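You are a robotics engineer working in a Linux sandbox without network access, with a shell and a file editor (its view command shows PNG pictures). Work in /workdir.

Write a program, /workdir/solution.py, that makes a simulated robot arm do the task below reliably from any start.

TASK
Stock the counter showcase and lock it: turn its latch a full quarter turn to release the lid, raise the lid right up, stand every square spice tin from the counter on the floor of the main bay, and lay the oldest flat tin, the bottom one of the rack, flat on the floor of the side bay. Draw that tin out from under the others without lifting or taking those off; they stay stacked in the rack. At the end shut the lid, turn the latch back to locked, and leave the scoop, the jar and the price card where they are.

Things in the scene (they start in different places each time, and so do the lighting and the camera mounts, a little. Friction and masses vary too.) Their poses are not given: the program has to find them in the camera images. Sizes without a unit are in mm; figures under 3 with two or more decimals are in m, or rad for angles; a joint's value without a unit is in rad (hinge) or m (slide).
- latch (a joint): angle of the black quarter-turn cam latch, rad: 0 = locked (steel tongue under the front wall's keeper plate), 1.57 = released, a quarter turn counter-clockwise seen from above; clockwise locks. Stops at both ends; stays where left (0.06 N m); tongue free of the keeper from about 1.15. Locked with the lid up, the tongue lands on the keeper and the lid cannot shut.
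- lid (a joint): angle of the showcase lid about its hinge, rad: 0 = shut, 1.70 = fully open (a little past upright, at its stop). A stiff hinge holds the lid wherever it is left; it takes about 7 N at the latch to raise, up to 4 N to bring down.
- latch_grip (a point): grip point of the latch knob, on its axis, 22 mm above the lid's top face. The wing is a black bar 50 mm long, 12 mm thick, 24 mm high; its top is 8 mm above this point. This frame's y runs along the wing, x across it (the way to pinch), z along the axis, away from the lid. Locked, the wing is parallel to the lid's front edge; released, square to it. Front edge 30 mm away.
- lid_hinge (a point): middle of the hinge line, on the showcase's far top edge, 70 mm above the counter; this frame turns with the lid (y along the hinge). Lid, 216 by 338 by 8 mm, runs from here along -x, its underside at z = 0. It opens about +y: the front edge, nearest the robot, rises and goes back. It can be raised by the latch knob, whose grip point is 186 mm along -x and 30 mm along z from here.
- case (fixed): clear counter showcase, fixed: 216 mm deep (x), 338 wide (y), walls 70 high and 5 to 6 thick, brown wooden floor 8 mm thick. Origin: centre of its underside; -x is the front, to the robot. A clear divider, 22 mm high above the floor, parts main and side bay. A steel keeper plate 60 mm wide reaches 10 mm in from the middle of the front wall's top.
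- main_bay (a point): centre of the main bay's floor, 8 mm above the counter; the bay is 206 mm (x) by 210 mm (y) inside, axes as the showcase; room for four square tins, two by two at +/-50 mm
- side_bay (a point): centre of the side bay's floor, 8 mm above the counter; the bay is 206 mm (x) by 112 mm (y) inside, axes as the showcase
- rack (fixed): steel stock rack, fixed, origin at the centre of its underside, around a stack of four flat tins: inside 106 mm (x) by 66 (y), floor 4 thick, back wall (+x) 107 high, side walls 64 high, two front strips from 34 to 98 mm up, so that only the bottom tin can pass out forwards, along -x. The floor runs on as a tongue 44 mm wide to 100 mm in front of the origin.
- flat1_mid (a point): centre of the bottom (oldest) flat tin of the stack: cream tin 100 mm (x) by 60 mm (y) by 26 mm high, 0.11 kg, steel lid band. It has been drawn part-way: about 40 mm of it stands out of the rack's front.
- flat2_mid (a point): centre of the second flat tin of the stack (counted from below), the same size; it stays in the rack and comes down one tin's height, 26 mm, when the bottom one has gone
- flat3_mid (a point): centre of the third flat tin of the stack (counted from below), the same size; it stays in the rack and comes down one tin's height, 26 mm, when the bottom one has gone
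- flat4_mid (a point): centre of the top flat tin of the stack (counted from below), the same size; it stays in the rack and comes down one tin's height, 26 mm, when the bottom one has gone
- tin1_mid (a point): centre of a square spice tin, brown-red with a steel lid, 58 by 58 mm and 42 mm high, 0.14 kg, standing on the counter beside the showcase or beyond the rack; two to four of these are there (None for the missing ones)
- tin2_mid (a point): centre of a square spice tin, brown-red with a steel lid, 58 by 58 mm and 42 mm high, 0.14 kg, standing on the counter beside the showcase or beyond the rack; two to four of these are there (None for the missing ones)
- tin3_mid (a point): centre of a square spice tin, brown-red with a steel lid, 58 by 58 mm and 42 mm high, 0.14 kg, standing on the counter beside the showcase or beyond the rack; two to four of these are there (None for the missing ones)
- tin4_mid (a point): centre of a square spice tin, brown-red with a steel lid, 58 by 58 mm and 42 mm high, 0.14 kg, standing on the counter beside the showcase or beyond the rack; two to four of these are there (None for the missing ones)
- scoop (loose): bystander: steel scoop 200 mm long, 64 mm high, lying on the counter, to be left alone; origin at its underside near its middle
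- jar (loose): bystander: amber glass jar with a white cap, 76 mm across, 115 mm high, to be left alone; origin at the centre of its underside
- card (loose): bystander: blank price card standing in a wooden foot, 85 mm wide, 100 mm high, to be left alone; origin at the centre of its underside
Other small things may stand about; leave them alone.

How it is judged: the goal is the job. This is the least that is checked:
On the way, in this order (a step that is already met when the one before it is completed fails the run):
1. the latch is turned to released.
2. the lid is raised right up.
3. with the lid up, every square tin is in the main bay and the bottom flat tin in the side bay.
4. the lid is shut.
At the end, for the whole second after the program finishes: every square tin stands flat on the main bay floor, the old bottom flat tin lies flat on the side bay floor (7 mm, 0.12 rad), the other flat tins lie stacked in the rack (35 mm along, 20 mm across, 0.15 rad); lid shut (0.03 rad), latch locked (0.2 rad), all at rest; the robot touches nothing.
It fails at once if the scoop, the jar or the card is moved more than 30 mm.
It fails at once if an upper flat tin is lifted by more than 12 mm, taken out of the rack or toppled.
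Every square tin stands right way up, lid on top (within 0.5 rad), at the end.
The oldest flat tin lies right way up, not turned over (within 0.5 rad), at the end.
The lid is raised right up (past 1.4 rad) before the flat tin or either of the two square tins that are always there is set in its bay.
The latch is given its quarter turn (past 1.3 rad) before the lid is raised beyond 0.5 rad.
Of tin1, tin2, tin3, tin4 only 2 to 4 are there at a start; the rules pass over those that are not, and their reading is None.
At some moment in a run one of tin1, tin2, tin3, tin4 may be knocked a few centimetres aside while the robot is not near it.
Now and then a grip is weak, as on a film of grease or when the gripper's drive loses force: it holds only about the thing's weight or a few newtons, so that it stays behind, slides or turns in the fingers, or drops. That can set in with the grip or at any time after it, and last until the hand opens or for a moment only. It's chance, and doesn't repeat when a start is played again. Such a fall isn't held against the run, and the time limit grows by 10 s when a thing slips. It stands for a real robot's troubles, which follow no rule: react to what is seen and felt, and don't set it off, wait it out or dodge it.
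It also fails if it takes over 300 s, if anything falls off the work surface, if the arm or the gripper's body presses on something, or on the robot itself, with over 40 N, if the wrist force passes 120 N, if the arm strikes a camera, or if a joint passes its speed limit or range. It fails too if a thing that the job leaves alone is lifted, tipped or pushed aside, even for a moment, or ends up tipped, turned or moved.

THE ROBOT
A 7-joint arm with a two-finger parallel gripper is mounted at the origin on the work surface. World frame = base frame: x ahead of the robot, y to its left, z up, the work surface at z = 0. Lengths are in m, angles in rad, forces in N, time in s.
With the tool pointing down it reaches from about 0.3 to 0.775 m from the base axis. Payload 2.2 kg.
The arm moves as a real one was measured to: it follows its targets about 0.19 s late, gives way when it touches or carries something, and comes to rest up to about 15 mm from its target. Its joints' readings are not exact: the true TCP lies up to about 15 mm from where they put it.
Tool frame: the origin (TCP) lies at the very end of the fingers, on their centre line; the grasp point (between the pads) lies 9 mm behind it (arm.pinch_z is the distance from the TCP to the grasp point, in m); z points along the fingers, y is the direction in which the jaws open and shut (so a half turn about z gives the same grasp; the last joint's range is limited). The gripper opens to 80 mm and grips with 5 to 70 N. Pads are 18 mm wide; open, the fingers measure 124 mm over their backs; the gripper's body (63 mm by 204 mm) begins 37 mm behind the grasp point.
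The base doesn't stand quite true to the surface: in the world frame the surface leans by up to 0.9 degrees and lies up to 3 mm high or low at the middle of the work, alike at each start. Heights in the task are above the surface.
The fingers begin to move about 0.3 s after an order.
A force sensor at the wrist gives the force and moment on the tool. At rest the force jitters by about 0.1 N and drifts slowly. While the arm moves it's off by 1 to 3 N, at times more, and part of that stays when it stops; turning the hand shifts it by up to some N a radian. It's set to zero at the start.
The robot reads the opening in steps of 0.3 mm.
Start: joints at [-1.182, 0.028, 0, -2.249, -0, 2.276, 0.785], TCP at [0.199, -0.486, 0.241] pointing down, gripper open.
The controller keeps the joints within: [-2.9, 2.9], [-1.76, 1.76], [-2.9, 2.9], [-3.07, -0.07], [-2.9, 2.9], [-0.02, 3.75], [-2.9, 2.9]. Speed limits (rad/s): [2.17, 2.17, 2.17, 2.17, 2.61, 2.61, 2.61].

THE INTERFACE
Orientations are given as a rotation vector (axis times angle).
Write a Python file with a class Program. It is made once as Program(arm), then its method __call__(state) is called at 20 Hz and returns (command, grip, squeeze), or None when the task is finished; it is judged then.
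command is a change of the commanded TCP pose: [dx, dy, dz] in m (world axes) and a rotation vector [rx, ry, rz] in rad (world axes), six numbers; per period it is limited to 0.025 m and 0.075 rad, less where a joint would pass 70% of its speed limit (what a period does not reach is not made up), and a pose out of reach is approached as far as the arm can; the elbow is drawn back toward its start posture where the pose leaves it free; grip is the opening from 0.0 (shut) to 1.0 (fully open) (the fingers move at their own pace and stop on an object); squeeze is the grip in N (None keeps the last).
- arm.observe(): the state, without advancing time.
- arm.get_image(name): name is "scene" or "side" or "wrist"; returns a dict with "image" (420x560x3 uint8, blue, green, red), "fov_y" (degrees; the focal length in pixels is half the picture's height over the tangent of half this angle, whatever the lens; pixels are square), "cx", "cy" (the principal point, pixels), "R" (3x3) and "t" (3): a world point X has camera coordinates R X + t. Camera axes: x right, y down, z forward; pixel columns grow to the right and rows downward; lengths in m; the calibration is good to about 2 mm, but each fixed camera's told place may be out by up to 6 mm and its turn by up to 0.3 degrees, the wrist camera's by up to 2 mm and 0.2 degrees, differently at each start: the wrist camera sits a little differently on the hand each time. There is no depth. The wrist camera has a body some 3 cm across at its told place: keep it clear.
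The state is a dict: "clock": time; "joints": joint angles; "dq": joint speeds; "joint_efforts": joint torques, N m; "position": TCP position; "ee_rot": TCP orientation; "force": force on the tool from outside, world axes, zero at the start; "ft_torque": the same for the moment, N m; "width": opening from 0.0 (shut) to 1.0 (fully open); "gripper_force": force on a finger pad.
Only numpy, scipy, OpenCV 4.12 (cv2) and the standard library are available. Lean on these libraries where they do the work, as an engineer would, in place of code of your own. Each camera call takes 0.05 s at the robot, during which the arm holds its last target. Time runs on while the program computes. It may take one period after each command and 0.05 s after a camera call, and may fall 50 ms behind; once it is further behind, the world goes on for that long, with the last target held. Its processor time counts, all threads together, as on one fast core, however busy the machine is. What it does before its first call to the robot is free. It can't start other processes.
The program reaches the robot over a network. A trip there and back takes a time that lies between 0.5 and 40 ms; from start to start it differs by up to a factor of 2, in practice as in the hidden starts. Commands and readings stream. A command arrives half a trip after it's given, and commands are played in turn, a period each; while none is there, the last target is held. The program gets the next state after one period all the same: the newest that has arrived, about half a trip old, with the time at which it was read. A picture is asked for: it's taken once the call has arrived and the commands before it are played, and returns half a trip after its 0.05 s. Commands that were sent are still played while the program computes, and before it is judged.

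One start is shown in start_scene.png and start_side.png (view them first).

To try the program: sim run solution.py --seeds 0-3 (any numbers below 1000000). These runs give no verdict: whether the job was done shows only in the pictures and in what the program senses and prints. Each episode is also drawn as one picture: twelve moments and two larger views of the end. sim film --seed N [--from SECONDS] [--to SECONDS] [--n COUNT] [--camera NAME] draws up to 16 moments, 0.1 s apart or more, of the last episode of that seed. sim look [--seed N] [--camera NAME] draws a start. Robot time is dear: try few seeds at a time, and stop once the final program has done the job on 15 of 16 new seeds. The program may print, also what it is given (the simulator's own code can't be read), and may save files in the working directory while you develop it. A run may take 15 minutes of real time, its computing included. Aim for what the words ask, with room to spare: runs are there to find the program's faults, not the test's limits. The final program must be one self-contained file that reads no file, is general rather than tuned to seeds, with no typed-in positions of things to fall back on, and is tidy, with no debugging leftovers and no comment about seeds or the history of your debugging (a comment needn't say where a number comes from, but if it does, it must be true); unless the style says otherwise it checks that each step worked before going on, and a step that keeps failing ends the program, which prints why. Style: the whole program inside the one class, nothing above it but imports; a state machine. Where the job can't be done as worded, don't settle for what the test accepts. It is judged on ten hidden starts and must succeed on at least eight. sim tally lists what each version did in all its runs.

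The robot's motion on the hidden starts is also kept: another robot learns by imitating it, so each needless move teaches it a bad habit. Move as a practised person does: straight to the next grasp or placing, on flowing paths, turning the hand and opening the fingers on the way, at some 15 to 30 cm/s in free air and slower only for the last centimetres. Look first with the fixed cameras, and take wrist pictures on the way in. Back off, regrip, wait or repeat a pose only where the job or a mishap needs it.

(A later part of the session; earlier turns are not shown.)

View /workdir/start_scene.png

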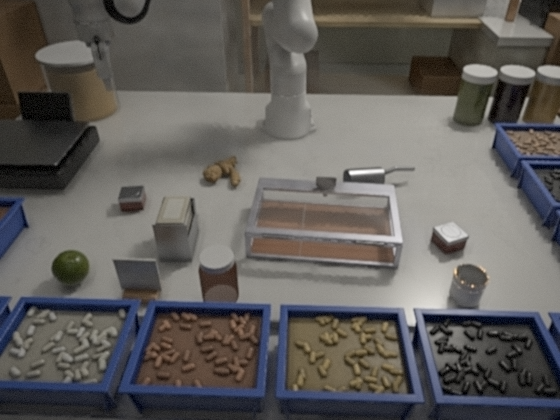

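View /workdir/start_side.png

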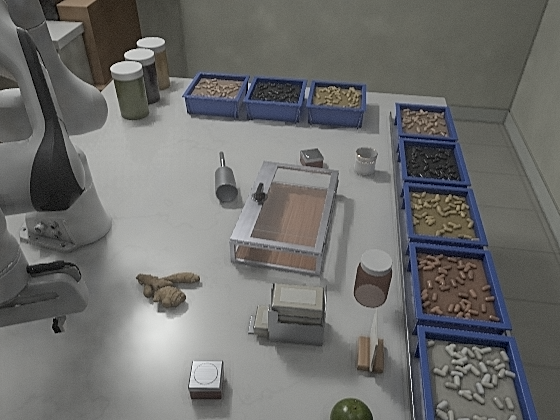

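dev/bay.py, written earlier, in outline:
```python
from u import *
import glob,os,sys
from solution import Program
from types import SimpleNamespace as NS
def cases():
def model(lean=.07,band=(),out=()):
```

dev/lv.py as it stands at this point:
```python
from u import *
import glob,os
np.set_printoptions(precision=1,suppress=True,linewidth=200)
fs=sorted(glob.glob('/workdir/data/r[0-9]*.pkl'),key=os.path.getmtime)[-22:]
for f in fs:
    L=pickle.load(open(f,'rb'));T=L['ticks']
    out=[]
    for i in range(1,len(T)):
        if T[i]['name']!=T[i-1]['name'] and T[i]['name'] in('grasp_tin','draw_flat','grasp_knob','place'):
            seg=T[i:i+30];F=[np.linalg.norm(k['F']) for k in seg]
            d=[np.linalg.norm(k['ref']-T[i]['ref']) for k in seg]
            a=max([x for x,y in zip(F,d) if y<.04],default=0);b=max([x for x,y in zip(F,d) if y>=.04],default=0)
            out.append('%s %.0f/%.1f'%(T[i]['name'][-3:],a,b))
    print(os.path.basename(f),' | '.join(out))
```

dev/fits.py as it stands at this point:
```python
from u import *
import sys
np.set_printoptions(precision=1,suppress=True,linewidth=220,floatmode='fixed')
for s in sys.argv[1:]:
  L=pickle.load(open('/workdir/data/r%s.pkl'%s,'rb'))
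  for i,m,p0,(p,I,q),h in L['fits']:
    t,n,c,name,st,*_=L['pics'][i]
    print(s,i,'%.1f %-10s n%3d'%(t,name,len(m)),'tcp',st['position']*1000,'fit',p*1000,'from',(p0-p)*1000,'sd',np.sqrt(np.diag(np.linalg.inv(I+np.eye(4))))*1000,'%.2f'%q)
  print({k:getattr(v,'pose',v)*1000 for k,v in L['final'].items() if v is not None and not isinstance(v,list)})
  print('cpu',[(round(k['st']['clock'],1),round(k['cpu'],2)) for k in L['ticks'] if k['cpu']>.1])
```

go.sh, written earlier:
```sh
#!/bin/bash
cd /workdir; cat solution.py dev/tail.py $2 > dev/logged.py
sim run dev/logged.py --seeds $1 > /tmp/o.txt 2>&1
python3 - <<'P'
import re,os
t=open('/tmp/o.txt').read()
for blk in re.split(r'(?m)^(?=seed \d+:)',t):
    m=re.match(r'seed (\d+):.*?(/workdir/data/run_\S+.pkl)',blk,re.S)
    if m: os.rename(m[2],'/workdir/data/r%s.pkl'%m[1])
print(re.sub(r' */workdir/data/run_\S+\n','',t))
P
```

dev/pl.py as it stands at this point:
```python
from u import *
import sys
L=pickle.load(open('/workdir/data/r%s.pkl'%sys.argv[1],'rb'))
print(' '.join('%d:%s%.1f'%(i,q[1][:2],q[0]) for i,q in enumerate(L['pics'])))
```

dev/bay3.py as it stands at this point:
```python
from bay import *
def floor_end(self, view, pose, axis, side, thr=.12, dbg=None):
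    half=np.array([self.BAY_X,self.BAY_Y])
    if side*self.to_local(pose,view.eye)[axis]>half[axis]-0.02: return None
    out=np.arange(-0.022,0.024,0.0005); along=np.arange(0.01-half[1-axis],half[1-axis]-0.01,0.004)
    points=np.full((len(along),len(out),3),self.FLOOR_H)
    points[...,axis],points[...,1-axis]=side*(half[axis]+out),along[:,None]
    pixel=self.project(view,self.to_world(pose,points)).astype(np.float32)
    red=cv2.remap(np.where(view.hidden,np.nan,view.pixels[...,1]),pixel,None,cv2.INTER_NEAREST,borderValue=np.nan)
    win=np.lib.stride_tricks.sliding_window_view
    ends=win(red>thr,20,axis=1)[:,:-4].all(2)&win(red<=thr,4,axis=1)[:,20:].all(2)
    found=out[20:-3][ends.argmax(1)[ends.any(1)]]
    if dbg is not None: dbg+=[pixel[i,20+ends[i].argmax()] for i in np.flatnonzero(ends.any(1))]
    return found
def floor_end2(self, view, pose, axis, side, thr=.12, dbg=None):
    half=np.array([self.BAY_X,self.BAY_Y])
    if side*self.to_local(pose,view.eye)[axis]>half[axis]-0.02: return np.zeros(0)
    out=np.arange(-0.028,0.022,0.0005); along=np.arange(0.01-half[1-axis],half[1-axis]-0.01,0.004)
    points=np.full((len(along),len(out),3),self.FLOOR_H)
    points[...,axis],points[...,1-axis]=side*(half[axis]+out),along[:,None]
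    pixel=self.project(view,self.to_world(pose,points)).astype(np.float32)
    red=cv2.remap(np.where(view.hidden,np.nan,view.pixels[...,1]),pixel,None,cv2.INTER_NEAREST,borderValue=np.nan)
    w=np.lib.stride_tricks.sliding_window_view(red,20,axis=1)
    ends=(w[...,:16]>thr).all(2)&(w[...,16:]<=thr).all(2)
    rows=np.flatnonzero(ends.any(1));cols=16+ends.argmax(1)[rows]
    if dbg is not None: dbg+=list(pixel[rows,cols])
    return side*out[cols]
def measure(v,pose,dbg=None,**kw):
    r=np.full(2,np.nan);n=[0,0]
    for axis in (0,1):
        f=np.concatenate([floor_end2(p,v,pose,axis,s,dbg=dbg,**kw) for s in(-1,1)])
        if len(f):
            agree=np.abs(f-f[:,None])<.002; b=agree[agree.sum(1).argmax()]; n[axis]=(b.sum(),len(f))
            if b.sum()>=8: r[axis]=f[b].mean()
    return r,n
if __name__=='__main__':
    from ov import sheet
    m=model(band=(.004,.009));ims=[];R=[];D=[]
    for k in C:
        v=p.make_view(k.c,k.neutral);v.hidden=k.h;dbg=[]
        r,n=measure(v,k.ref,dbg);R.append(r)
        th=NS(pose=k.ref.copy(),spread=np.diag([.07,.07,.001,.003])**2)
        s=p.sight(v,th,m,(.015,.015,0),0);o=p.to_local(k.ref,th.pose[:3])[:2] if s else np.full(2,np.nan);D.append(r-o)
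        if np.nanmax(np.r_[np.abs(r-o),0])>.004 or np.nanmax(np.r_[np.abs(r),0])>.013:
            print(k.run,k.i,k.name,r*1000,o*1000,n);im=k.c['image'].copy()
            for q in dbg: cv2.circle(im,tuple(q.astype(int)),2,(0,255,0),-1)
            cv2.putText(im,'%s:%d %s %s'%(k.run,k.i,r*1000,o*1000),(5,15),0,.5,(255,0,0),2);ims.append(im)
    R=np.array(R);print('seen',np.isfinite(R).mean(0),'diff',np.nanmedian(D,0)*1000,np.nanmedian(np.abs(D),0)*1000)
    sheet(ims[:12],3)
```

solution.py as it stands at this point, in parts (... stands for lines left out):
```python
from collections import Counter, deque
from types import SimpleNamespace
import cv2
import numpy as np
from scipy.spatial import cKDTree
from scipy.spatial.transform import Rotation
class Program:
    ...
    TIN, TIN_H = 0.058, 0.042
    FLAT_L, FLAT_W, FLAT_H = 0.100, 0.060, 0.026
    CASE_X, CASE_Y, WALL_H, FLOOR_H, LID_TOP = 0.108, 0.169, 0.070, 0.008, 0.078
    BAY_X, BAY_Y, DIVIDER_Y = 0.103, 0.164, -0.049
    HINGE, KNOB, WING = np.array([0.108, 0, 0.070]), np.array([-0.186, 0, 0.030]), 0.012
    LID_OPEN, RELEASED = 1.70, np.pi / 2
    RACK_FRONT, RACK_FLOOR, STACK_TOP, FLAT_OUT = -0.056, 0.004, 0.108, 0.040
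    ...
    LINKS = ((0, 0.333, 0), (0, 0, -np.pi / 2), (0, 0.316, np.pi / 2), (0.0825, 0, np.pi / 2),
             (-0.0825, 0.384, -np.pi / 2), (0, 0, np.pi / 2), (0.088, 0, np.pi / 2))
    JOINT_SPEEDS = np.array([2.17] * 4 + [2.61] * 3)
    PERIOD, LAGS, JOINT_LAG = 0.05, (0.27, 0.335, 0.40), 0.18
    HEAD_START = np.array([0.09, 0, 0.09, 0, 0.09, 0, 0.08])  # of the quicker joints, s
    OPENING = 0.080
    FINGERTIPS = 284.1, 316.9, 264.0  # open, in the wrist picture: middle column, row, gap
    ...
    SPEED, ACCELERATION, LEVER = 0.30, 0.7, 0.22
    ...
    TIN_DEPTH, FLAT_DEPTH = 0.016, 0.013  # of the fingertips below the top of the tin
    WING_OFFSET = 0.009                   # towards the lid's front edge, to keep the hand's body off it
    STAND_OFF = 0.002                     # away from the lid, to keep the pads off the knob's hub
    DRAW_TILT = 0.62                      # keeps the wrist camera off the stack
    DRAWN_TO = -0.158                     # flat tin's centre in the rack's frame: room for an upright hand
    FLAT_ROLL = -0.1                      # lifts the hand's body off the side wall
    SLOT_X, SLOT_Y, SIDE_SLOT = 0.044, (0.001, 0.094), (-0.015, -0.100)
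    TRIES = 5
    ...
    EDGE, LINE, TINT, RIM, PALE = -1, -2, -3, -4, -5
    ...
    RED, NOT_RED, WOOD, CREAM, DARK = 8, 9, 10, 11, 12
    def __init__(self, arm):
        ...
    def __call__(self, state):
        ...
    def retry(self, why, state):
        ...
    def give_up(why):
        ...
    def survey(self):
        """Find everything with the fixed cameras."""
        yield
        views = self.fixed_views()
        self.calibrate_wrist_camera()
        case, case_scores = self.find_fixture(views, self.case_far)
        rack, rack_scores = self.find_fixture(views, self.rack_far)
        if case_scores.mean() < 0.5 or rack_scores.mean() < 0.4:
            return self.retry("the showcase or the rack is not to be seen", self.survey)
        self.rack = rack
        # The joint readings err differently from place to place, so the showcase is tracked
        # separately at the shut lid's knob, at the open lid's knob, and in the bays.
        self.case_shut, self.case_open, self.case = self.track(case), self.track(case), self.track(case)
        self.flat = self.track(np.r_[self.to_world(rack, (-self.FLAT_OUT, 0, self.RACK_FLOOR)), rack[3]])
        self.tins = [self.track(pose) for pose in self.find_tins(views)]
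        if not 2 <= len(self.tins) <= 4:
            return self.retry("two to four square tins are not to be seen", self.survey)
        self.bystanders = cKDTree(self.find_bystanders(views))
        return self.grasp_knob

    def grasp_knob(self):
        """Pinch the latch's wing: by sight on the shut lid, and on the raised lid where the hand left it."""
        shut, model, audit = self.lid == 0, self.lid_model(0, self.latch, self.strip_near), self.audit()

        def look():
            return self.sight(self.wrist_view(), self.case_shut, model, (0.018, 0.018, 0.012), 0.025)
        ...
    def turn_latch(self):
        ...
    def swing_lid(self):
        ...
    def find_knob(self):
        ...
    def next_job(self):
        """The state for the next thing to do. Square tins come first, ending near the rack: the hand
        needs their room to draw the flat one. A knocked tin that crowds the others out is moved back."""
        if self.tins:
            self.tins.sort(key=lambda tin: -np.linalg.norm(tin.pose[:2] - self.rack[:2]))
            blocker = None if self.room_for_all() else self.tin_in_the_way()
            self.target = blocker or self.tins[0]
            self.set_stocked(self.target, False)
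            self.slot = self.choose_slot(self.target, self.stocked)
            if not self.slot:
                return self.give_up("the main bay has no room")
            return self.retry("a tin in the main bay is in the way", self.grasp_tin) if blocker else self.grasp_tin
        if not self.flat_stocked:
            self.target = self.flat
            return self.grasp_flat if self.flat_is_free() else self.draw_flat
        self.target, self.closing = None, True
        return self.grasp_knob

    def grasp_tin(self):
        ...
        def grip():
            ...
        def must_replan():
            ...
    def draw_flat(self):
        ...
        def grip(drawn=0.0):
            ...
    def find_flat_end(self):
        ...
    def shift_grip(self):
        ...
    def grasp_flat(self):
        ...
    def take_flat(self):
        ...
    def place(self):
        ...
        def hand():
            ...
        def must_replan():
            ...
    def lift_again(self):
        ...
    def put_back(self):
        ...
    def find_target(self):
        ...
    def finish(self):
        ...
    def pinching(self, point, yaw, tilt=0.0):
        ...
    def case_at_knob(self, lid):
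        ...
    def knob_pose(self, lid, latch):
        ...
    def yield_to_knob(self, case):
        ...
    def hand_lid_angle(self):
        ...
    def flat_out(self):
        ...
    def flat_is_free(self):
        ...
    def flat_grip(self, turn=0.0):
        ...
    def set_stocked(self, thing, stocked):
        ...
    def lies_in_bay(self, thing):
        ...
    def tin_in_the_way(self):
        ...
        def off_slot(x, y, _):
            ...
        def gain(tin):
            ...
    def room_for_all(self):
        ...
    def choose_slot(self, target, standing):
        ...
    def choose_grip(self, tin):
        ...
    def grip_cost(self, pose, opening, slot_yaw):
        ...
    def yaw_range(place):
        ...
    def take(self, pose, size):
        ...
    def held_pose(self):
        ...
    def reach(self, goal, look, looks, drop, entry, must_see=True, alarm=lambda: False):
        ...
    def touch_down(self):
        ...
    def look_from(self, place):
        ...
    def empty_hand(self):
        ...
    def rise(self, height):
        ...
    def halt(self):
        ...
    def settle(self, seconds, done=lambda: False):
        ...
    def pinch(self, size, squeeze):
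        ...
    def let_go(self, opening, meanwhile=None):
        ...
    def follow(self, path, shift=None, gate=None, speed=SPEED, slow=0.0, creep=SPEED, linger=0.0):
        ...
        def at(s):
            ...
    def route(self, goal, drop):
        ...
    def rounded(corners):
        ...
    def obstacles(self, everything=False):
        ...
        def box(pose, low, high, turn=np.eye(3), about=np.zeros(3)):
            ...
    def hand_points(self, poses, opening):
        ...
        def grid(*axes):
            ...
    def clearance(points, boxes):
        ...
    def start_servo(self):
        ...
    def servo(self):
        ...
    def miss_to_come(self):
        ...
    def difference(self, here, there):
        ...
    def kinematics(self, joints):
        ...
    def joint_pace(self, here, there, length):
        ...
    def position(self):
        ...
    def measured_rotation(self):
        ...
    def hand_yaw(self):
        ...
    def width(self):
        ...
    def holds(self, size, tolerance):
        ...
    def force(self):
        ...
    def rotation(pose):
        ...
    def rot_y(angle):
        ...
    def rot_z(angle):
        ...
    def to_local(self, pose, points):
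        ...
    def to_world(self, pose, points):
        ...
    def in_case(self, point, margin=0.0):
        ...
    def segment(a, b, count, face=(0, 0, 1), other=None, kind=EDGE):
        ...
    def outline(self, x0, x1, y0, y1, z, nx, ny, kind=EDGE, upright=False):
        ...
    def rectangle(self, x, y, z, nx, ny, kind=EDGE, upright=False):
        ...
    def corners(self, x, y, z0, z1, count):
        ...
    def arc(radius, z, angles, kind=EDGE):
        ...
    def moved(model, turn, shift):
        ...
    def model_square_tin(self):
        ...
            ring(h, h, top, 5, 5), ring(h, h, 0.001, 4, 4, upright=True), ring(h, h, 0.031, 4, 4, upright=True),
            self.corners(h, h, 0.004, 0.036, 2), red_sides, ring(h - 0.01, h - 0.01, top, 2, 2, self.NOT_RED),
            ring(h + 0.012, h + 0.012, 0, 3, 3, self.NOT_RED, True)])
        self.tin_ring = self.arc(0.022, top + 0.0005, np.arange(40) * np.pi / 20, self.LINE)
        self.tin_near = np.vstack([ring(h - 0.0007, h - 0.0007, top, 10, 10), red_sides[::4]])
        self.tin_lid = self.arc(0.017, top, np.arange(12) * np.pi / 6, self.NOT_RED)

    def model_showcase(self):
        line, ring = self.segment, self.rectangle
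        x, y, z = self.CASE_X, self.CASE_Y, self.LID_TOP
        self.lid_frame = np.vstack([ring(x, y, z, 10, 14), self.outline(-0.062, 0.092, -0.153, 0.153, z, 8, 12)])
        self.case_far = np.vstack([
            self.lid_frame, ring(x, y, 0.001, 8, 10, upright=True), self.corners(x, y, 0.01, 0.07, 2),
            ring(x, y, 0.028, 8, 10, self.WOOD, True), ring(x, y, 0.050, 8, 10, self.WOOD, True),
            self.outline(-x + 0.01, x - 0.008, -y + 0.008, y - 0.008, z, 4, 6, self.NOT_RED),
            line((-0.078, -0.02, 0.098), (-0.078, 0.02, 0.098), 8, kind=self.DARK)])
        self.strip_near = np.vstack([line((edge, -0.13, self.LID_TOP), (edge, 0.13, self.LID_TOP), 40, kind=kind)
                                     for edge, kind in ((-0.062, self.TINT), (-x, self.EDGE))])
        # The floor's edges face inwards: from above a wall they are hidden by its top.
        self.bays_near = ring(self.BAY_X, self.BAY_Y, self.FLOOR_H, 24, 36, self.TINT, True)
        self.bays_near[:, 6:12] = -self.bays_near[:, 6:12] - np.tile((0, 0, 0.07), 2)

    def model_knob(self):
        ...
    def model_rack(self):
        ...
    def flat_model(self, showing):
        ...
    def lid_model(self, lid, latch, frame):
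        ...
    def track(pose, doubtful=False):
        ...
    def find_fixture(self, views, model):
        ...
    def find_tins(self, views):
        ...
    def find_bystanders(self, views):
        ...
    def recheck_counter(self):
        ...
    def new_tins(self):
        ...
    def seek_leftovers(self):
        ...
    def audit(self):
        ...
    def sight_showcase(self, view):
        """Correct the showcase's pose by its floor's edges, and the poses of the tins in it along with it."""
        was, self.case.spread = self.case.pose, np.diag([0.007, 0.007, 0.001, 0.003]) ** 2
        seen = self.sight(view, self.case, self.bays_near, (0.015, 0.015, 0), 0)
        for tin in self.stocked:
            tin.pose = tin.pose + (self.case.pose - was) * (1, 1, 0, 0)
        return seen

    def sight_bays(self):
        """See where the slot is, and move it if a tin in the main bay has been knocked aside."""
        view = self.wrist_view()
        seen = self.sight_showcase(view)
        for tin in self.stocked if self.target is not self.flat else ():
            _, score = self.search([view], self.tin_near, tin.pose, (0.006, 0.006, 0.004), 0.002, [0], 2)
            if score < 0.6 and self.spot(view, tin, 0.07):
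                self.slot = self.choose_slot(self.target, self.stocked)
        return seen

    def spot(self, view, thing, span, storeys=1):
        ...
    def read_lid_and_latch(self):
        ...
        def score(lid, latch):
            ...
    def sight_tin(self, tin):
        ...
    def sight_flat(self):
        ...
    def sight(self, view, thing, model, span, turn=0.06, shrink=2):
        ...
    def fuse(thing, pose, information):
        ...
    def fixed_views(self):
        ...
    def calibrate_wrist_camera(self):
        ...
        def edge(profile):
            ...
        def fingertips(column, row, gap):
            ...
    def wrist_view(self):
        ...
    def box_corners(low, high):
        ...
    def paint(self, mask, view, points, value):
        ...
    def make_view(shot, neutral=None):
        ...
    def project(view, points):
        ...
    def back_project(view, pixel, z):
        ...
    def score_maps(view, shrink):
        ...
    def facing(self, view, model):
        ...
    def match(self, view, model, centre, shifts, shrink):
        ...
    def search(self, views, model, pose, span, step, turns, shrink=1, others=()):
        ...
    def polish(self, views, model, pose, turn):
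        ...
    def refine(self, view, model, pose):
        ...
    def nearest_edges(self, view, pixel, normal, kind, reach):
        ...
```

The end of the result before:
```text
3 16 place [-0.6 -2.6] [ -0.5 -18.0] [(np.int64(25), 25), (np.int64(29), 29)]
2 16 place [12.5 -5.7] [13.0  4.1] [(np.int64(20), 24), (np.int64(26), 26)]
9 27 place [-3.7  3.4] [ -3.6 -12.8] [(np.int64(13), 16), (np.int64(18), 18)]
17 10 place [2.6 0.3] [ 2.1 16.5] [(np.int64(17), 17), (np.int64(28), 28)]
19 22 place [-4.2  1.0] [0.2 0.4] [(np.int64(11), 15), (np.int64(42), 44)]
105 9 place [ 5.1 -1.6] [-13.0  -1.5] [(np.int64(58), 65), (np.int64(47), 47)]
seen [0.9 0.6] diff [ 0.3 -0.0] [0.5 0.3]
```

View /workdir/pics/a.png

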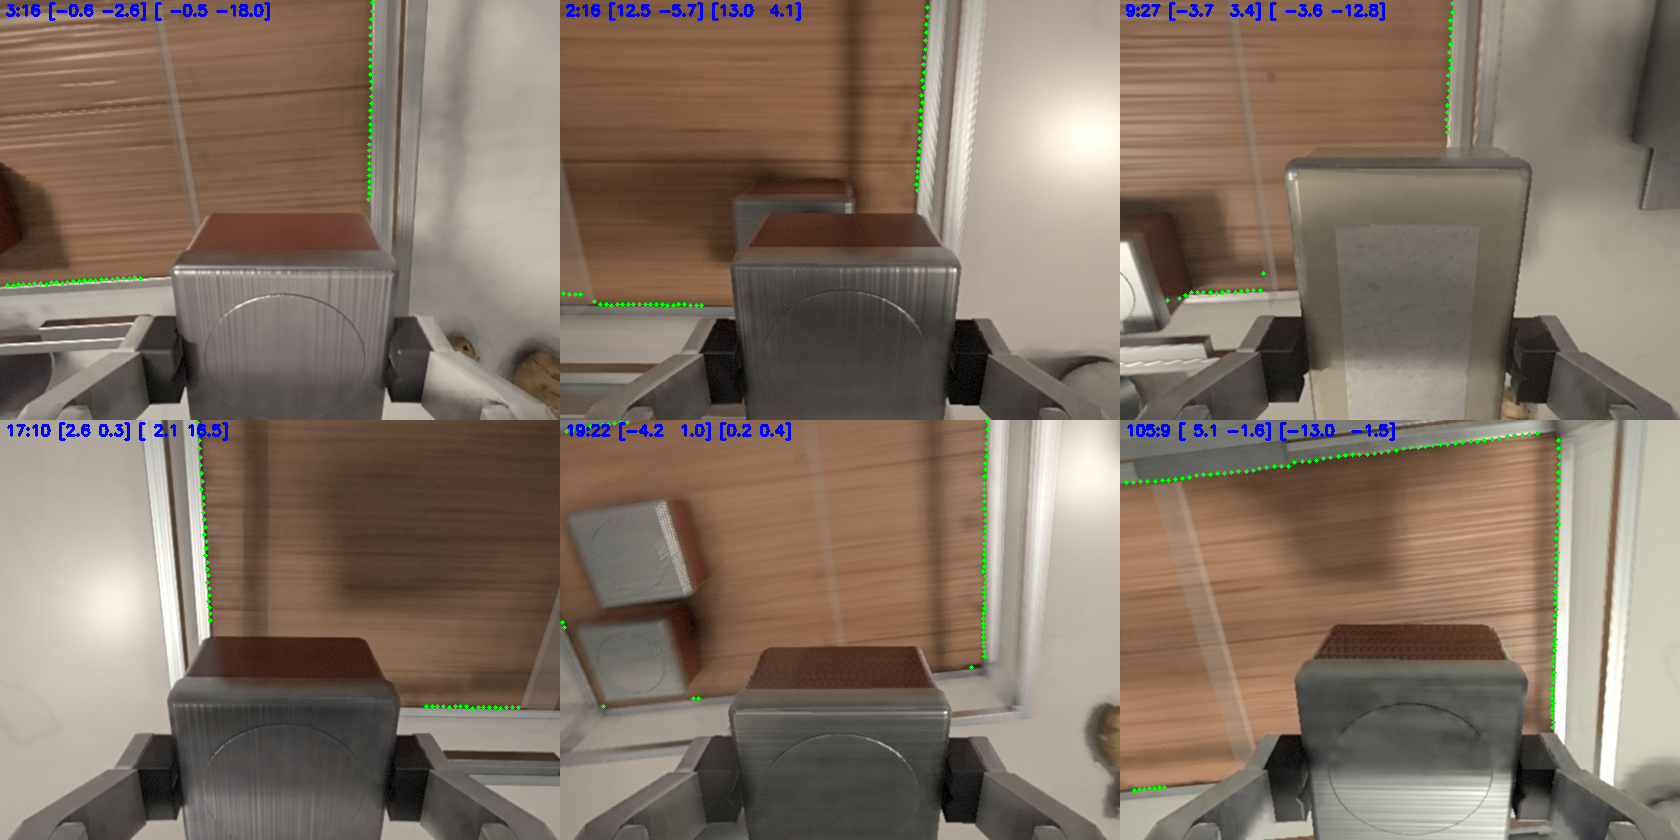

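```bash
cd /workdir/dev && sed -i 's/half\[axis\]-0.02: return np.zeros/half[axis]-0.03: return np.zeros/' bay3.py && cat > bay4.py <<'E'
from bay3 import *
from itertools import groupby
for run,ks in groupby(C,lambda k:k.run):
    ks=list(ks);L=pickle.load(open('/workdir/data/r%s.pkl'%run,'rb'));T=L['ticks']
    last=[k for k in ks if k.name=='grasp_knob']
    tins=[]
    for k in last[:1]:
        v=p.make_view(k.c,k.neutral);v.hidden=k.h;r,_=measure(v,k.ref);r=np.nan_to_num(r)
    rel=[i for i in range(1,len(T)) if T[i-1]['name']=='place' and T[i]['name']!='place']
    for i in rel:
        t=T[i]['st']['clock'];mine=[k for k in ks if t-4<k.t<t and k.name=='place']
        if not mine: continue
        s=''
        for k in mine[-2:]:
            v=p.make_view(k.c,k.neutral);v.hidden=k.h;r,_=measure(v,k.ref);s+=' %14s'%(r*1000)
        tcp=p.to_local(k.ref,T[i-4]['st']['position'])
        # the same tin in later yaw-0 pictures, relative to the floor's edges in that picture
        truth=[]
        if tcp[1]>-.05:
          for k in ks:
            if k.t>t and k.name=='place' and abs(np.arctan2(-k.c['R'][0][0],-k.c['R'][0][1]))<1:
                v=p.make_view(k.c,k.neutral);v.hidden=k.h;r,_=measure(v,k.ref)
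                g=np.r_[p.to_world(k.ref,(tcp[0],tcp[1],.008)),k.ref[3]]
                q,sc=p.search([v],p.tin_near,g,(.016,.016,0),.002,[-.04,0,.04],2)
                if sc>.65 and np.isfinite(r[1]):
                    q,_,f=p.refine(v,p.tin_near,q) if 0 else (q,0,0)
                    truth.append((tcp[:2]-(p.to_local(k.ref,q[:3])[:2]-np.nan_to_num(r)))*1000)
        print('%4s %5.1f'%(run,t),'FAR ' if abs(T[i]['ref'][3])>2 else 'near','tcp %14s'%(tcp[:2]*1000),'looks',s,'true',*truth[:3])
E
python3 bay4.py
```

```text
   1  18.3 FAR  tcp    [46.8 94.3] looks       [1.7 nan]    [ 1.3 -3.8] true [ 4.5 -1.3] [ 5.3 -1.1]
   1  25.8 FAR  tcp    [47.8  0.2] looks     [ 6.7 -4.7]    [ 4.7 -4.7] true [5.0 1.2] [ 6.3 -3.5] [5.9 2.6]
   1  34.7 near tcp  [-46.4   8.1] looks     [-2.6  1.2]    [-0.9  1.8] true [-3.7 -2.5] [-2.8 -2.2]
   1  45.0 near tcp  [-37.8  97.8] looks     [ 2.3 -3.1]    [ 3.4 -0.9] true
   1  65.9 near tcp  [-14.4 -97.4] looks     [-4.6  nan]    [-2.2  1.5] true
   3  17.7 near tcp  [-36.1  96.8] looks       [3.8 nan]      [2.9 nan] true [2.9 2.6]
   3  26.8 near tcp  [-39.9   2.2] looks     [-0.6 -2.6]    [ 0.7 -3.3] true
   3  38.0 near tcp [ -18.6 -101.6] looks     [-1.8  nan]    [-0.6  nan] true
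   4  17.7 FAR  tcp  [ 54.0 102.7] looks       [nan nan]      [8.7 nan] true [ 8.0 -2.4] [ 8.0 -1.8]
   4  27.5 near tcp  [-43.2   6.5] looks     [-0.2 -0.8]    [ 1.9 -0.1] true [-4.2  0.8] [-2.4  3.6] [-1.4  7.6]
   4  37.1 near tcp  [-38.8  99.8] looks     [ 2.0 -2.8]    [ 1.9 -0.2] true
   4  49.0 near tcp  [-17.6 -99.4] looks     [-2.8  nan]    [-0.9 -0.4] true
   2  17.9 FAR  tcp    [50.3 93.5] looks       [nan nan]      [6.6 nan] true [ 7.1 -1.3] [ 5.0 -1.0]
   2  25.5 FAR  tcp    [56.0  1.2] looks     [12.5 -5.7]    [ 9.7 -3.9] true [ 3.9 -0.4] [ 5.1 -1.5] [4.9 1.0]
   2  34.8 near tcp  [-44.7   5.6] looks     [-1.3 -0.4]    [-0.1 -0.7] true [-3.2  1.9] [-3.3  2.4]
   2  44.2 near tcp  [-42.8 100.6] looks       [0.9 0.2]      [0.9 0.7] true
   2  55.9 near tcp  [-19.7 -98.8] looks     [-1.2  nan]    [-0.4  nan] true
   5  18.7 FAR  tcp    [48.3 96.5] looks       [2.8 nan]      [2.5 nan] true [ 2.1 -1.4] [ 2.5 -1.1]
   5  26.6 FAR  tcp    [49.0  2.3] looks     [ 4.3 -4.3]    [ 2.3 -5.2] true [3.0 0.2] [ 2.1 -1.4]
   5  36.1 near tcp  [-44.9   8.8] looks     [-2.7  1.5]    [-1.0  2.0] true [-6.0  2.3] [-5.7  2.6] [-4.5  8.5]
   5  46.3 near tcp  [-39.1 100.9] looks     [ 0.1 -1.5]      [0.4 0.8] true
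   5  63.2 near tcp  [-18.1 -98.4] looks     [-4.0  nan]    [-2.3  2.6] true
   6  17.4 near tcp  [-35.4  96.9] looks       [5.8 nan]      [4.6 nan] true
   6  24.6 near tcp  [-39.6   1.0] looks     [ 3.5 -3.2]    [ 2.6 -2.6] true
   6  35.4 near tcp [ -18.7 -102.2] looks     [-1.3  nan]    [-0.2  nan] true
   9  18.5 FAR  tcp    [51.6 94.6] looks       [4.2 nan]      [3.5 nan] true
   9  26.6 near tcp  [-38.3  96.3] looks       [1.2 nan]      [0.3 nan] true
   9  35.7 near tcp  [-43.0  -1.1] looks       [5.6 4.3]    [-2.6  3.4] true
   9  47.1 near tcp [ -22.3 -108.4] looks     [-5.1  nan]    [-3.7  3.4] true
  10  21.1 near tcp  [-39.2 104.0] looks       [4.6 nan]      [3.9 nan] true [13.8 -1.5]
  10  30.2 near tcp  [-42.0   3.2] looks     [ 1.6 -4.0]    [ 1.9 -2.3] true
  10  41.7 near tcp [ -17.1 -100.5] looks     [-1.6  nan]    [-0.0  nan] true
   7  17.9 FAR  tcp    [55.4 91.2] looks       [nan nan]      [7.8 nan] true
   7  27.3 near tcp  [-42.5   7.3] looks     [-0.4 -0.4]      [1.9 0.0] true [-3.9  0.6] [-3.7  1.0]
   7  36.6 near tcp  [-62.6  97.6] looks     [ 2.3 -3.1]    [ 2.4 -0.7] true
   7  48.5 near tcp [ -18.5 -100.2] looks     [-2.5  nan]    [-0.5  nan] true
   8  18.0 FAR  tcp  [ 54.0 101.4] looks       [7.7 nan]      [7.2 nan] true [ 8.4 -2.5] [ 4.0 -1.6]
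   8  24.8 FAR  tcp    [51.9 -2.4] looks       [8.5 nan]    [ 7.1 -6.3] true [7.7 0.6] [ 8.3 -4.5] [ 2.0 -1.5]
   8  33.7 near tcp  [-40.3   7.8] looks       [0.2 1.8]      [1.7 0.9] true [-1.6 -1.9] [-3.9  0.9]
   8  43.0 near tcp  [-39.4  99.6] looks     [ 4.3 -4.3]    [ nan -1.4] true
   8  54.6 near tcp  [-16.4 -99.3] looks     [-1.8  nan]    [-0.8  nan] true
  11  21.6 FAR  tcp  [ 56.3 100.4] looks     [12.2  nan]    [10.0  nan] true [ -9.7 -13.1]
  11  31.0 near tcp  [-38.2   9.1] looks       [1.5 1.7]      [2.8 1.0] true [-4.6 -2.6] [-4.2  2.8]
  11  40.3 near tcp  [-38.5  99.5] looks     [ 3.5 -3.9]    [ 2.2 -0.7] true
  11  51.1 near tcp  [-20.1 -96.5] looks     [-3.1  nan]    [-2.4  nan] true
  12  17.4 FAR  tcp  [ 53.1 102.0] looks       [nan nan]      [6.9 nan] true [ 7.5 -0.5] [7.1 0.4]
  12  25.3 FAR  tcp    [48.8 -0.1] looks       [5.7 nan]    [ 4.7 -4.7] true [4.8 3.3] [ 1.5 -0.8] [0.9 4.1]
  12  34.6 near tcp  [-41.7  10.4] looks     [-1.4  2.1]      [0.8 3.1] true [-4.7  2.9] [-5.1  3.8]
  12  43.8 near tcp  [-38.9 102.0] looks     [ 1.5 -0.8]      [1.0 2.1] true
  12  55.1 near tcp  [-17.1 -95.7] looks     [-3.4  nan]    [-1.7  nan] true
  14  18.1 FAR  tcp  [ 53.9 103.2] looks       [6.1 nan]      [5.4 nan] true [ 7.0 -3.1]
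  14  25.2 FAR  tcp    [54.3  5.7] looks     [ 6.0 -8.0]  [  4.9 -10.4] true [ 3.0 -2.8]
  14  34.3 near tcp  [-42.5   4.2] looks     [-2.0 -2.0]    [-0.3 -1.9] true [-2.9 -4.0] [-5.0 -2.2]
  14  43.4 near tcp  [-39.7  97.3] looks     [ 1.1 -4.4]    [ 1.0 -2.6] true
  14  54.9 near tcp [ -15.7 -109.8] looks     [-4.0  nan]    [-2.5  nan] true
  13  17.8 FAR  tcp  [ 54.2 101.4] looks       [nan nan]      [6.4 nan] true [ 4.5 -3.3] [ 4.1 -3.1]
  13  24.5 FAR  tcp    [53.2 -0.4] looks       [9.0 nan]    [ 6.2 -6.9] true [ 6.1 -1.6] [ 4.5 -3.3] [ 4.1 -1.1]
  13  33.4 near tcp  [-41.3   7.5] looks       [0.2 0.6]      [2.0 0.2] true [-3.5 -3.5] [-3.9 -1.4]
  13  42.8 near tcp  [-39.9  99.5] looks     [ 2.6 -5.3]    [ 2.1 -3.2] true
  13  58.3 near tcp  [-12.9 -99.9] looks     [-1.8  nan]      [0.5 nan] true
  16  27.5 near tcp  [-39.3   1.2] looks     [-1.9  0.2]    [-0.7  0.5] true [-1.7  2.2] [1.2 2.6] [-0.1  6.6]
  16  37.2 near tcp  [-38.2  93.1] looks     [ 2.4 -1.7]      [3.3 0.6] true
  16  54.2 near tcp  [-12.0 -99.1] looks     [-2.5  nan]      [nan 0.6] true
  17  26.4 near tcp  [-40.1  97.4] looks       [3.8 nan]      [2.6 0.3] true [1.9 5.6] [3.5 1.8]
  17  35.6 near tcp  [-39.1   0.5] looks     [ nan -0.5]    [-0.4 -0.3] true [1.9 5.9]
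  17  52.9 near tcp  [-18.3 -96.2] looks       [nan nan]      [nan 1.8] true
  18  30.8 FAR  tcp  [ 50.4 107.5] looks       [3.9 nan]    [ 7.0 -8.7] true [ 5.4 -6.4]
  18  39.9 near tcp  [-42.5   3.0] looks     [-1.8 -2.2]    [-0.4 -0.5] true [ 1.6 -8.7] [-0.3  3.0]
  18  49.3 near tcp  [-39.4  91.3] looks       [1.2 1.6]    [ 3.3 -4.6] true
  18  70.4 near tcp [ -13.0 -100.5] looks     [-2.0  nan]    [ nan -0.9] true
  15  26.9 FAR  tcp    [59.9 84.2] looks       [nan nan]    [12.5 -6.6] true
  15  38.3 FAR  tcp    [50.9 -9.5] looks     [10.8 -9.9]    [ 5.7 -9.1] true [7.4 2.6] [ 7.9 -2.6] [8.1 1.0]
  15  47.0 near tcp  [-42.4   6.2] looks     [-0.1  2.8]      [1.2 4.1] true [-2.4  0.6] [-1.9  1.0] [-2.3  6.2]
  15  56.8 near tcp  [-36.6  94.2] looks       [3.6 1.1]      [4.1 1.5] true
  15  73.8 near tcp  [-11.6 -96.4] looks     [-4.2  nan]      [nan 2.4] true
  21  17.1 near tcp  [-39.3 100.4] looks       [3.9 nan]    [ 2.5 -0.6] true [2.9 0.2]
  21  26.1 near tcp  [-37.9  -0.1] looks     [ 0.1 -0.8]    [ 1.1 -2.0] true [-0.5  4.8]
  21  37.0 near tcp [ -15.1 -100.3] looks     [-1.3  nan]    [ nan -1.2] true
  22  17.8 FAR  tcp  [ 53.0 102.5] looks       [nan nan]    [ 7.2 -8.5] true [ 6.6 -4.6] [ 6.6 -4.3]
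  22  27.4 near tcp  [-37.1   2.8] looks     [ 1.1 -1.8]    [ 2.7 -0.4] true [-3.4 -4.1] [-3.3 -1.9] [-3.2  4.4]
  22  36.5 near tcp  [-38.3  91.6] looks     [ 2.5 -6.4]    [ 2.7 -2.2] true
  22  48.6 near tcp [ -14.0 -100.4] looks     [-2.6  nan]    [ 0.5 -1.7] true
  19  18.4 FAR  tcp    [54.9 82.1] looks       [nan nan]  [  6.8 -10.7] true
  19  26.1 near tcp  [-45.0  90.1] looks     [-0.2  nan]    [ 0.6 -6.6] true [-2.7  7.1] [3.1 5.4]
  19  35.9 near tcp  [-37.4  -5.8] looks     [-4.2  1.0]      [1.5 1.3] true [-0.5  6.0]
  19  47.7 near tcp  [-13.7 -99.3] looks     [-2.2  nan]      [nan 0.1] true
  20  18.9 FAR  tcp  [ 53.8 104.0] looks       [7.5 nan]    [ 8.9 -8.9] true [ 0.0 -4.9] [-0.0 -4.5]
  20  28.4 near tcp  [-37.1   2.0] looks     [ 0.6 -2.5]    [ 2.8 -1.1] true [-6.0 -4.8] [-4.0 -0.4] [-1.7  1.7]
  20  38.0 near tcp  [-37.4  91.3] looks     [ nan -6.9]    [ nan -2.5] true
  20  50.3 near tcp [ -13.8 -101.3] looks     [-2.3  nan]    [ 0.2 -2.3] true
 104  18.2 FAR  tcp    [13.2 49.1] looks       [6.7 nan]    [ 4.7 -0.4] true
 104  23.8 FAR  tcp    [21.5 39.0] looks       [9.3 1.0]    [ 4.0 -1.9] true
 104  34.6 FAR  tcp    [48.3 -0.5] looks       [nan nan]    [ nan -1.6] true [6.3 7.3] [5.4 1.0] [4.3 4.4]
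 104  42.1 FAR  tcp    [52.6 93.5] looks     [11.3  nan]    [ 6.5 -1.2] true [7.4 1.2] [6.4 2.5]
 104  51.6 near tcp  [-37.6   8.4] looks     [-0.2  5.5]      [2.3 7.0] true [-0.9  4.7] [-1.8  6.0] [-2.6  9.8]
 104  61.0 near tcp  [-39.0  97.6] looks       [3.4 0.9]      [2.3 4.3] true
 104  72.7 near tcp  [-14.9 -95.4] looks     [-3.1  nan]    [-0.2  3.9] true
 105  17.8 FAR  tcp    [-9.4 48.0] looks       [nan nan]    [ nan -1.6] true [5.4 3.7]
 105  30.1 FAR  tcp    [58.9 -6.3] looks     [ 2.9 -2.4]    [ 3.0 -4.5] true [2.0 2.8] [2.4 1.6]
 105  38.5 near tcp  [-39.3   4.3] looks       [nan nan]      [nan 4.8] true
 105  52.8 near tcp  [-41.5  99.2] looks       [0.4 1.7]      [1.2 4.3] true
 105  65.0 near tcp  [-15.3 -96.5] looks     [-4.7  nan]      [nan 3.2] true
 210  17.9 FAR  tcp  [ 55.9 105.6] looks       [nan nan]    [10.0 -8.4] true [ 3.1 -1.2] [6.1 4.5] [7.8 1.3]
 210  25.5 near tcp  [-34.3 109.1] looks       [nan nan]    [ 1.0 -3.2] true [0.1 4.6] [-0.2  3.5]
 210  35.0 near tcp  [-38.8   0.7] looks     [-0.0 -1.4]    [ 1.7 -0.5] true [0.2 9.1]
 210  47.0 near tcp  [-14.5 -97.2] looks     [-1.4  nan]      [nan 1.1] true
```

```bash
cd /workdir && cp solution.py dev/v_5e8a.py && grep -n "sight_showcase\|bays_near\|self.TINT" solution.py; sed -n 984,1090p solution.py
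```

```text
374:                self.sight_showcase(view)
941:                                     for edge, kind in ((-0.062, self.TINT), (-x, self.EDGE))])
943:        self.bays_near = ring(self.BAY_X, self.BAY_Y, self.FLOOR_H, 24, 36, self.TINT, True)
944:        self.bays_near[:, 6:12] = -self.bays_near[:, 6:12] - np.tile((0, 0, 0.07), 2)
1074:        self.sight_showcase(view)
1083:    def sight_showcase(self, view):
1086:        seen = self.sight(view, self.case, self.bays_near, (0.015, 0.015, 0), 0)
1094:        seen = self.sight_showcase(view)
1362:            [kind == self.EDGE, kind == self.TINT, kind == self.RIM, kind == self.PALE],
        """The knob and a model of the lid's frame, placed on the showcase."""
        knob = np.vstack([self.knob_near, self.wing_top if lid < 1 else self.wing_end])
        parts = self.moved(knob, self.rot_z(latch), self.KNOB), self.moved(frame, np.eye(3), -self.HINGE)
        return self.moved(np.vstack(parts), self.rot_y(lid), self.HINGE)

    # ------------------------------------------------------- finding things

    @staticmethod
    def track(pose, doubtful=False):
        """A pose from the fixed cameras, with its covariance as seen from the hand."""
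        return SimpleNamespace(pose=np.array(pose), spread=np.diag([0.012, 0.012, 0.008, 0.05]) ** 2, doubtful=doubtful)

    def find_fixture(self, views, model):
        """Search the arm's whole reach for a fixture that faces the robot."""
        pose, _ = self.search(views, model, np.array([0.54, 0, 0, 0]), (0.2, 0.5, 0), 0.01, (-0.16, 0, 0.16), 2)
        pose, _ = self.search(views, model, pose, (0.016, 0.016, 0), 0.004, np.linspace(-0.16, 0.16, 9))
        return self.polish(views, model, pose, 0.045)

    def find_tins(self, views):
        """Square tins standing on the counter, from their red sides."""
        found, edges = [], self.tin_far[self.tin_far[:, 12] < 0]
        for view in views:
            red = (self.score_maps(view, 1)[self.RED] > 0.5).astype(np.uint8)
            _, _, stats, centres = cv2.connectedComponentsWithStats(red)
            for area, centre in zip(stats[1:, cv2.CC_STAT_AREA], centres[1:]):
                side = self.back_project(view, centre, 0.016)
                away = (side - view.eye)[:2]
                guess = np.r_[side[:2] + 0.025 * away / np.linalg.norm(away), 0, 0]
                if not 20 < area < 700 or not 0.28 < np.hypot(*guess[:2]) < 0.8 or self.in_case(guess, 0.01):
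                    continue
                if any(np.hypot(*(guess - tin)[:2]) < 0.03 for tin in found):
                    continue
                pose, _ = self.search(views, self.tin_far, guess, (0.024, 0.024, 0), 0.004, np.arange(9) * np.pi / 18)
                pose, _ = self.polish(views, self.tin_far, pose, 0.12)
                outlined = np.mean([self.search([v], edges, pose, (0.006, 0.006, 0), 0.003, [0])[1] for v in views])
                if outlined > 0.56 and all(np.hypot(*(pose - tin)[:2]) > 0.045 for tin in found):
                    found.append(pose)
        return found

    def find_bystanders(self, views):
        """Points at the height of the hand's body that both fixed cameras see as part of some unknown thing."""
        points = np.moveaxis(np.mgrid[0.2:0.82:0.01, -0.62:0.62:0.01, 0.02:0.125:0.02], 0, -1)
        taken = np.ones(points.shape[:3], bool)
        known = [(self.case.pose, (-0.118, -0.18, 0), (0.118, 0.18, 0.09)),
                 (self.rack, (-0.11, -0.045, 0), (0, 0.045, 0.04)),
                 (self.rack, (-0.065, -0.045, 0), (0.065, 0.045, 0.12))]
        known += [(tin.pose, (-0.038, -0.038, 0), (0.038, 0.038, 0.05)) for tin in self.tins]
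        for view in views:
            pixels = cv2.GaussianBlur(view.pixels, (0, 0), 0.8)
            slope = np.hypot(cv2.Sobel(pixels[..., 0], -1, 1, 0), cv2.Sobel(pixels[..., 0], -1, 0, 1)) / 8
            thing = ((slope > 0.03) | (np.abs(pixels[..., 1:]).max(2) > 0.1)).astype(np.uint8)
            for pose, low, high in known:
                self.paint(thing, view, self.to_world(pose, self.box_corners(low, high)), 0)
            thing = cv2.morphologyEx(thing, cv2.MORPH_CLOSE, cv2.getStructuringElement(cv2.MORPH_ELLIPSE, (25, 25)))
            u, v = np.moveaxis(np.rint(self.project(view, points)).astype(int), -1, 0)
            taken &= thing[np.clip(v, 0, thing.shape[0] - 1), np.clip(u, 0, thing.shape[1] - 1)] > 0
        return points[np.logical_and.accumulate(taken, axis=2) & (points[..., 2] > 0.05)]

    def recheck_counter(self):
        """See whether a tin still on the counter has been knocked aside."""
        if not self.tins:
            return
        view = self.make_view(self.arm.get_image("scene"))
        for tin in self.tins:
            start = np.r_[tin.pose[:2], 0, tin.pose[3]]
            if self.search([view], self.tin_far, start, (0.018, 0.018, 0), 0.003, (-0.08, 0, 0.08))[1] < 0.6:
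                others = [other.pose for other in self.tins if other is not tin]
                turns = np.arange(-3, 3) * np.pi / 12
                pose, score = self.search([view], self.tin_far, start, (0.08, 0.08, 0), 0.005, turns, others=others)
                if score > 0.62:
                    tin.pose = pose

    def new_tins(self):
        """Poses of the tins on the counter that are not known to be there."""
        known = [tin.pose for tin in self.tins if tin is not self.target]
        found = self.find_tins(self.fixed_views())
        return [pose for pose in found if all(np.hypot(*(pose - other)[:2]) > 0.045 for other in known)]

    def seek_leftovers(self):
        """See whether a tin has been overlooked."""
        if len(self.stocked) < 4:
            self.tins = [self.track(pose, doubtful=True) for pose in self.new_tins()[:4 - len(self.stocked)]]

    def audit(self):
        """On the way up to shut the lid, see that the tins set down are in their bays. Yields whether one is amiss."""
        if not self.closing or not self.unchecked:
            return
        while self.position()[2] < self.case.pose[2] + 0.245:
            yield False
        view = self.wrist_view()
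        self.sight_showcase(view)
        while self.unchecked:
            yield False
            thing = self.unchecked.pop()
            in_picture = 40 < self.project(view, thing.pose[:3] + (0, 0, self.TIN_H))[0] < view.hidden.shape[1] - 40
            if in_picture and not (self.spot(view, thing, 0.08) and self.lies_in_bay(thing)):
                self.target = thing
                yield True

    def sight_showcase(self, view):
        """Correct the showcase's pose by its floor's edges, and the poses of the tins in it along with it."""
        was, self.case.spread = self.case.pose, np.diag([0.007, 0.007, 0.001, 0.003]) ** 2
        seen = self.sight(view, self.case, self.bays_near, (0.015, 0.015, 0), 0)
        for tin in self.stocked:
            tin.pose = tin.pose + (self.case.pose - was) * (1, 1, 0, 0)
        return seen
```

```bash
cd /workdir && python3 - <<'E'
s=open('solution.py').read()
def rep(a,b):
    global s
    assert s.count(a)==1,a
    s=s.replace(a,b)
rep('''        # The floor's edges face inwards: from above a wall they are hidden by its top.
        self.bays_near = ring(self.BAY_X, self.BAY_Y, self.FLOOR_H, 24, 36, self.TINT, True)
        self.bays_near[:, 6:12] = -self.bays_near[:, 6:12] - np.tile((0, 0, 0.07), 2)
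''','')
a=s.index('    def sight_showcase(');b=s.index('    def sight_bays(')
s=s[:a]+'''    def sight_showcase(self, view):
        """Correct the showcase's pose by where its floor ends, and the poses of the tins in it along with it."""
        miss = np.zeros(3)
        for axis in (0, 1):
            ends = np.r_[self.floor_ends(view, axis, -1), self.floor_ends(view, axis, 1)]
            agree = np.abs(ends - ends[:, None]) < 0.002
            if agree.sum(1).max(initial=0) >= 8:
                miss[axis] = ends[agree[agree.sum(1).argmax()]].mean()
        shift = np.r_[self.rot_z(self.case.pose[3]) @ miss, 0]
        for thing in (self.case, *self.stocked):
            thing.pose = thing.pose + 0.7 * shift

    def floor_ends(self, view, axis, side):
        """Scan lines outwards across one edge of the showcase's floor: how far off the expected edge the wood
        first ends on each. From nearly above the wall, its top hides the edge."""
        half = self.BAY_X, self.BAY_Y
        if side * self.to_local(self.case.pose, view.eye)[axis] > half[axis] - 0.03:
            return np.zeros(0)
        out, along = np.arange(-0.028, 0.022, 0.0005), np.arange(0.01 - half[1 - axis], half[1 - axis] - 0.01, 0.004)
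        points = np.full((len(along), len(out), 3), self.FLOOR_H)
        points[..., axis], points[..., 1 - axis] = side * (half[axis] + out), along[:, None]
        pixels = self.project(view, self.to_world(self.case.pose, points)).astype(np.float32)
        redness = np.where(view.hidden, np.nan, view.pixels[..., 1])
        lines = cv2.remap(redness, pixels, None, cv2.INTER_NEAREST, borderValue=np.nan)
        runs = np.lib.stride_tricks.sliding_window_view(lines, 20, axis=1)
        ends = (runs[..., :16] > 0.12).all(2) & (runs[..., 16:] <= 0.12).all(2)
        return side * out[16 + ends.argmax(1)[ends.any(1)]]

'''+s[b:]
rep('''        seen = self.sight_showcase(view)
''','''        self.sight_showcase(view)
''')
rep('''                self.slot = self.choose_slot(self.target, self.stocked)
        return seen
''','''                self.slot = self.choose_slot(self.target, self.stocked)
''')
open('solution.py','w').write(s)
E
awk 'length>122' solution.py; grep -n "def model_showcase" -A12 solution.py
cd dev && cat > bay5.py <<'E'
from bay import *
import time
E=[];t=time.process_time()
rng=np.random.default_rng(1)
for k in C:
    v=p.make_view(k.c,k.neutral);v.hidden=k.h
    p.case=NS(pose=k.ref+np.r_[rng.normal(0,.004,2),0,0]);p.stocked=[]
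    e0=p.case.pose-k.ref;p.sight_showcase(v);E.append(np.r_[e0[:2],(p.case.pose-k.ref)[:2]]*1000)
E=np.array(E);print('rms before/after',np.sqrt((E**2).mean(0)),'max',np.abs(E).max(0),'ms',(time.process_time()-t)/len(C)*1000)
E
python3 bay5.py && cp ../data/r210.pkl /tmp/r210_old.pkl && ./go.sh 206 && python3 lv.py | tail -1 && python3 fits.py 206 | tail -9 | cut -c1-170
```

```text
931:    def model_showcase(self):
932-        line, ring = self.segment, self.rectangle
933-        x, y, z = self.CASE_X, self.CASE_Y, self.LID_TOP
934-        self.lid_frame = np.vstack([ring(x, y, z, 10, 14), self.outline(-0.062, 0.092, -0.153, 0.153, z, 8, 12)])
935-        self.case_far = np.vstack([
936-            self.lid_frame, ring(x, y, 0.001, 8, 10, upright=True), self.corners(x, y, 0.01, 0.07, 2),
937-            ring(x, y, 0.028, 8, 10, self.WOOD, True), ring(x, y, 0.050, 8, 10, self.WOOD, True),
938-            self.outline(-x + 0.01, x - 0.008, -y + 0.008, y - 0.008, z, 4, 6, self.NOT_RED),
939-            line((-0.078, -0.02, 0.098), (-0.078, 0.02, 0.098), 8, kind=self.DARK)])
940-        self.strip_near = np.vstack([line((edge, -0.13, self.LID_TOP), (edge, 0.13, self.LID_TOP), 40, kind=kind)
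941-                                     for edge, kind in ((-0.062, self.TINT), (-x, self.EDGE))])
942-
943-    def model_knob(self):
rms before/after [3.8 3.6 3.3 3.2] max [10.8 12.4  9.6 11.1] ms 14.83214384331797
seed 206: ran (57.43 s, 0.21 s of it while the program computed)
  peaks (forces smoothed over 0.04 s; joint_speed as a share of its limit): {'wrist_N': 18.63, 'joint_speed': 0.58}
  printed:
    The showcase is stocked and locked.
    survey@0.0 grasp_knob@0.0 turn_latch@4.9 swing_lid@6.8 grasp_tin@9.7 place@13.8 grasp_tin@18.4 place@22.2 grasp_tin@26.1 place@30.4 draw_flat@35.2 shift_grip@41.3 place@42.5 grasp_knob@46.8 swing_lid@50.4 turn_latch@52.5 finish@54.4 end@55.8
       weak: 4.9 30.3 42.4
seed 206 drawn, picture: /workdir/pics/film_79_206.png
1 run

r206.pkl nob 0/1.3 | tin 1/1.4 | ace 1/1.7 | tin 1/1.1 | ace 1/1.7 | tin 1/1.4 | ace 1/2.0 | lat 1/1.8 | ace 1/2.0 | nob 5/2.0
206 21 37.6 draw_flat  n 49 tcp [ 532.8 -221.3  104.9] fit [ 578.5 -242.2   17.3  140.5] from [ 0.3 -1.9 -5.5 -8.2] sd [ 0.2  0.4  1.4 10.2] 0.34
206 21 37.6 draw_flat  n154 tcp [ 532.8 -221.3  104.9] fit [ 608.8 -241.9   87.8   93.8] from [ 1.4 -0.1  0.9  1.3] sd [0.1 0.1 0.3 2.9] 0.40
206 22 41.3 draw_flat  n154 tcp [ 412.9 -260.5   13.4] fit [ 450.7 -256.9    3.2  106.0] from [ -0.0  -0.0  -0.2 -21.3] sd [0.1 0.1 0.1 2.3] 0.41
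206 27 48.1 grasp_knob n154 tcp [572.0  31.7 261.4] fit [543.2  -9.8  19.4 -38.5] from [ 0.8 -0.1  0.3 20.4] sd [0.5 0.2 1.2 5.9] 0.53
206 27 48.1 grasp_knob n 40 tcp [572.0  31.7 261.4] fit [514.7  93.4  10.5 -24.6] from [ 3.3 -0.4  5.2  0.0] sd [   1.1    0.5    2.6 1000.0] 0.71
206 27 48.1 grasp_knob n 40 tcp [572.0  31.7 261.4] fit [525.6 169.1  45.5 -45.9] from [ -6.7   8.0 -21.8  -0.0] sd [   1.2    1.4    2.9 1000.0] 0.39
206 27 48.1 grasp_knob n 40 tcp [572.0  31.7 261.4] fit [ 606.6  173.2   27.9 3137.1] from [ 0.0  0.2 -4.3  0.0] sd [   0.5    1.6    3.8 1000.0] 0.33
{'case': array([553.8,  90.6,   7.6, -22.0]), 'case_shut': array([548.2,  99.5,   5.8, -22.0]), 'case_open': array([550.2,  89.1,  10.8, -22.0]), 'rack': array([ 616.3, -
cpu [(0.0, 0.49)]
```

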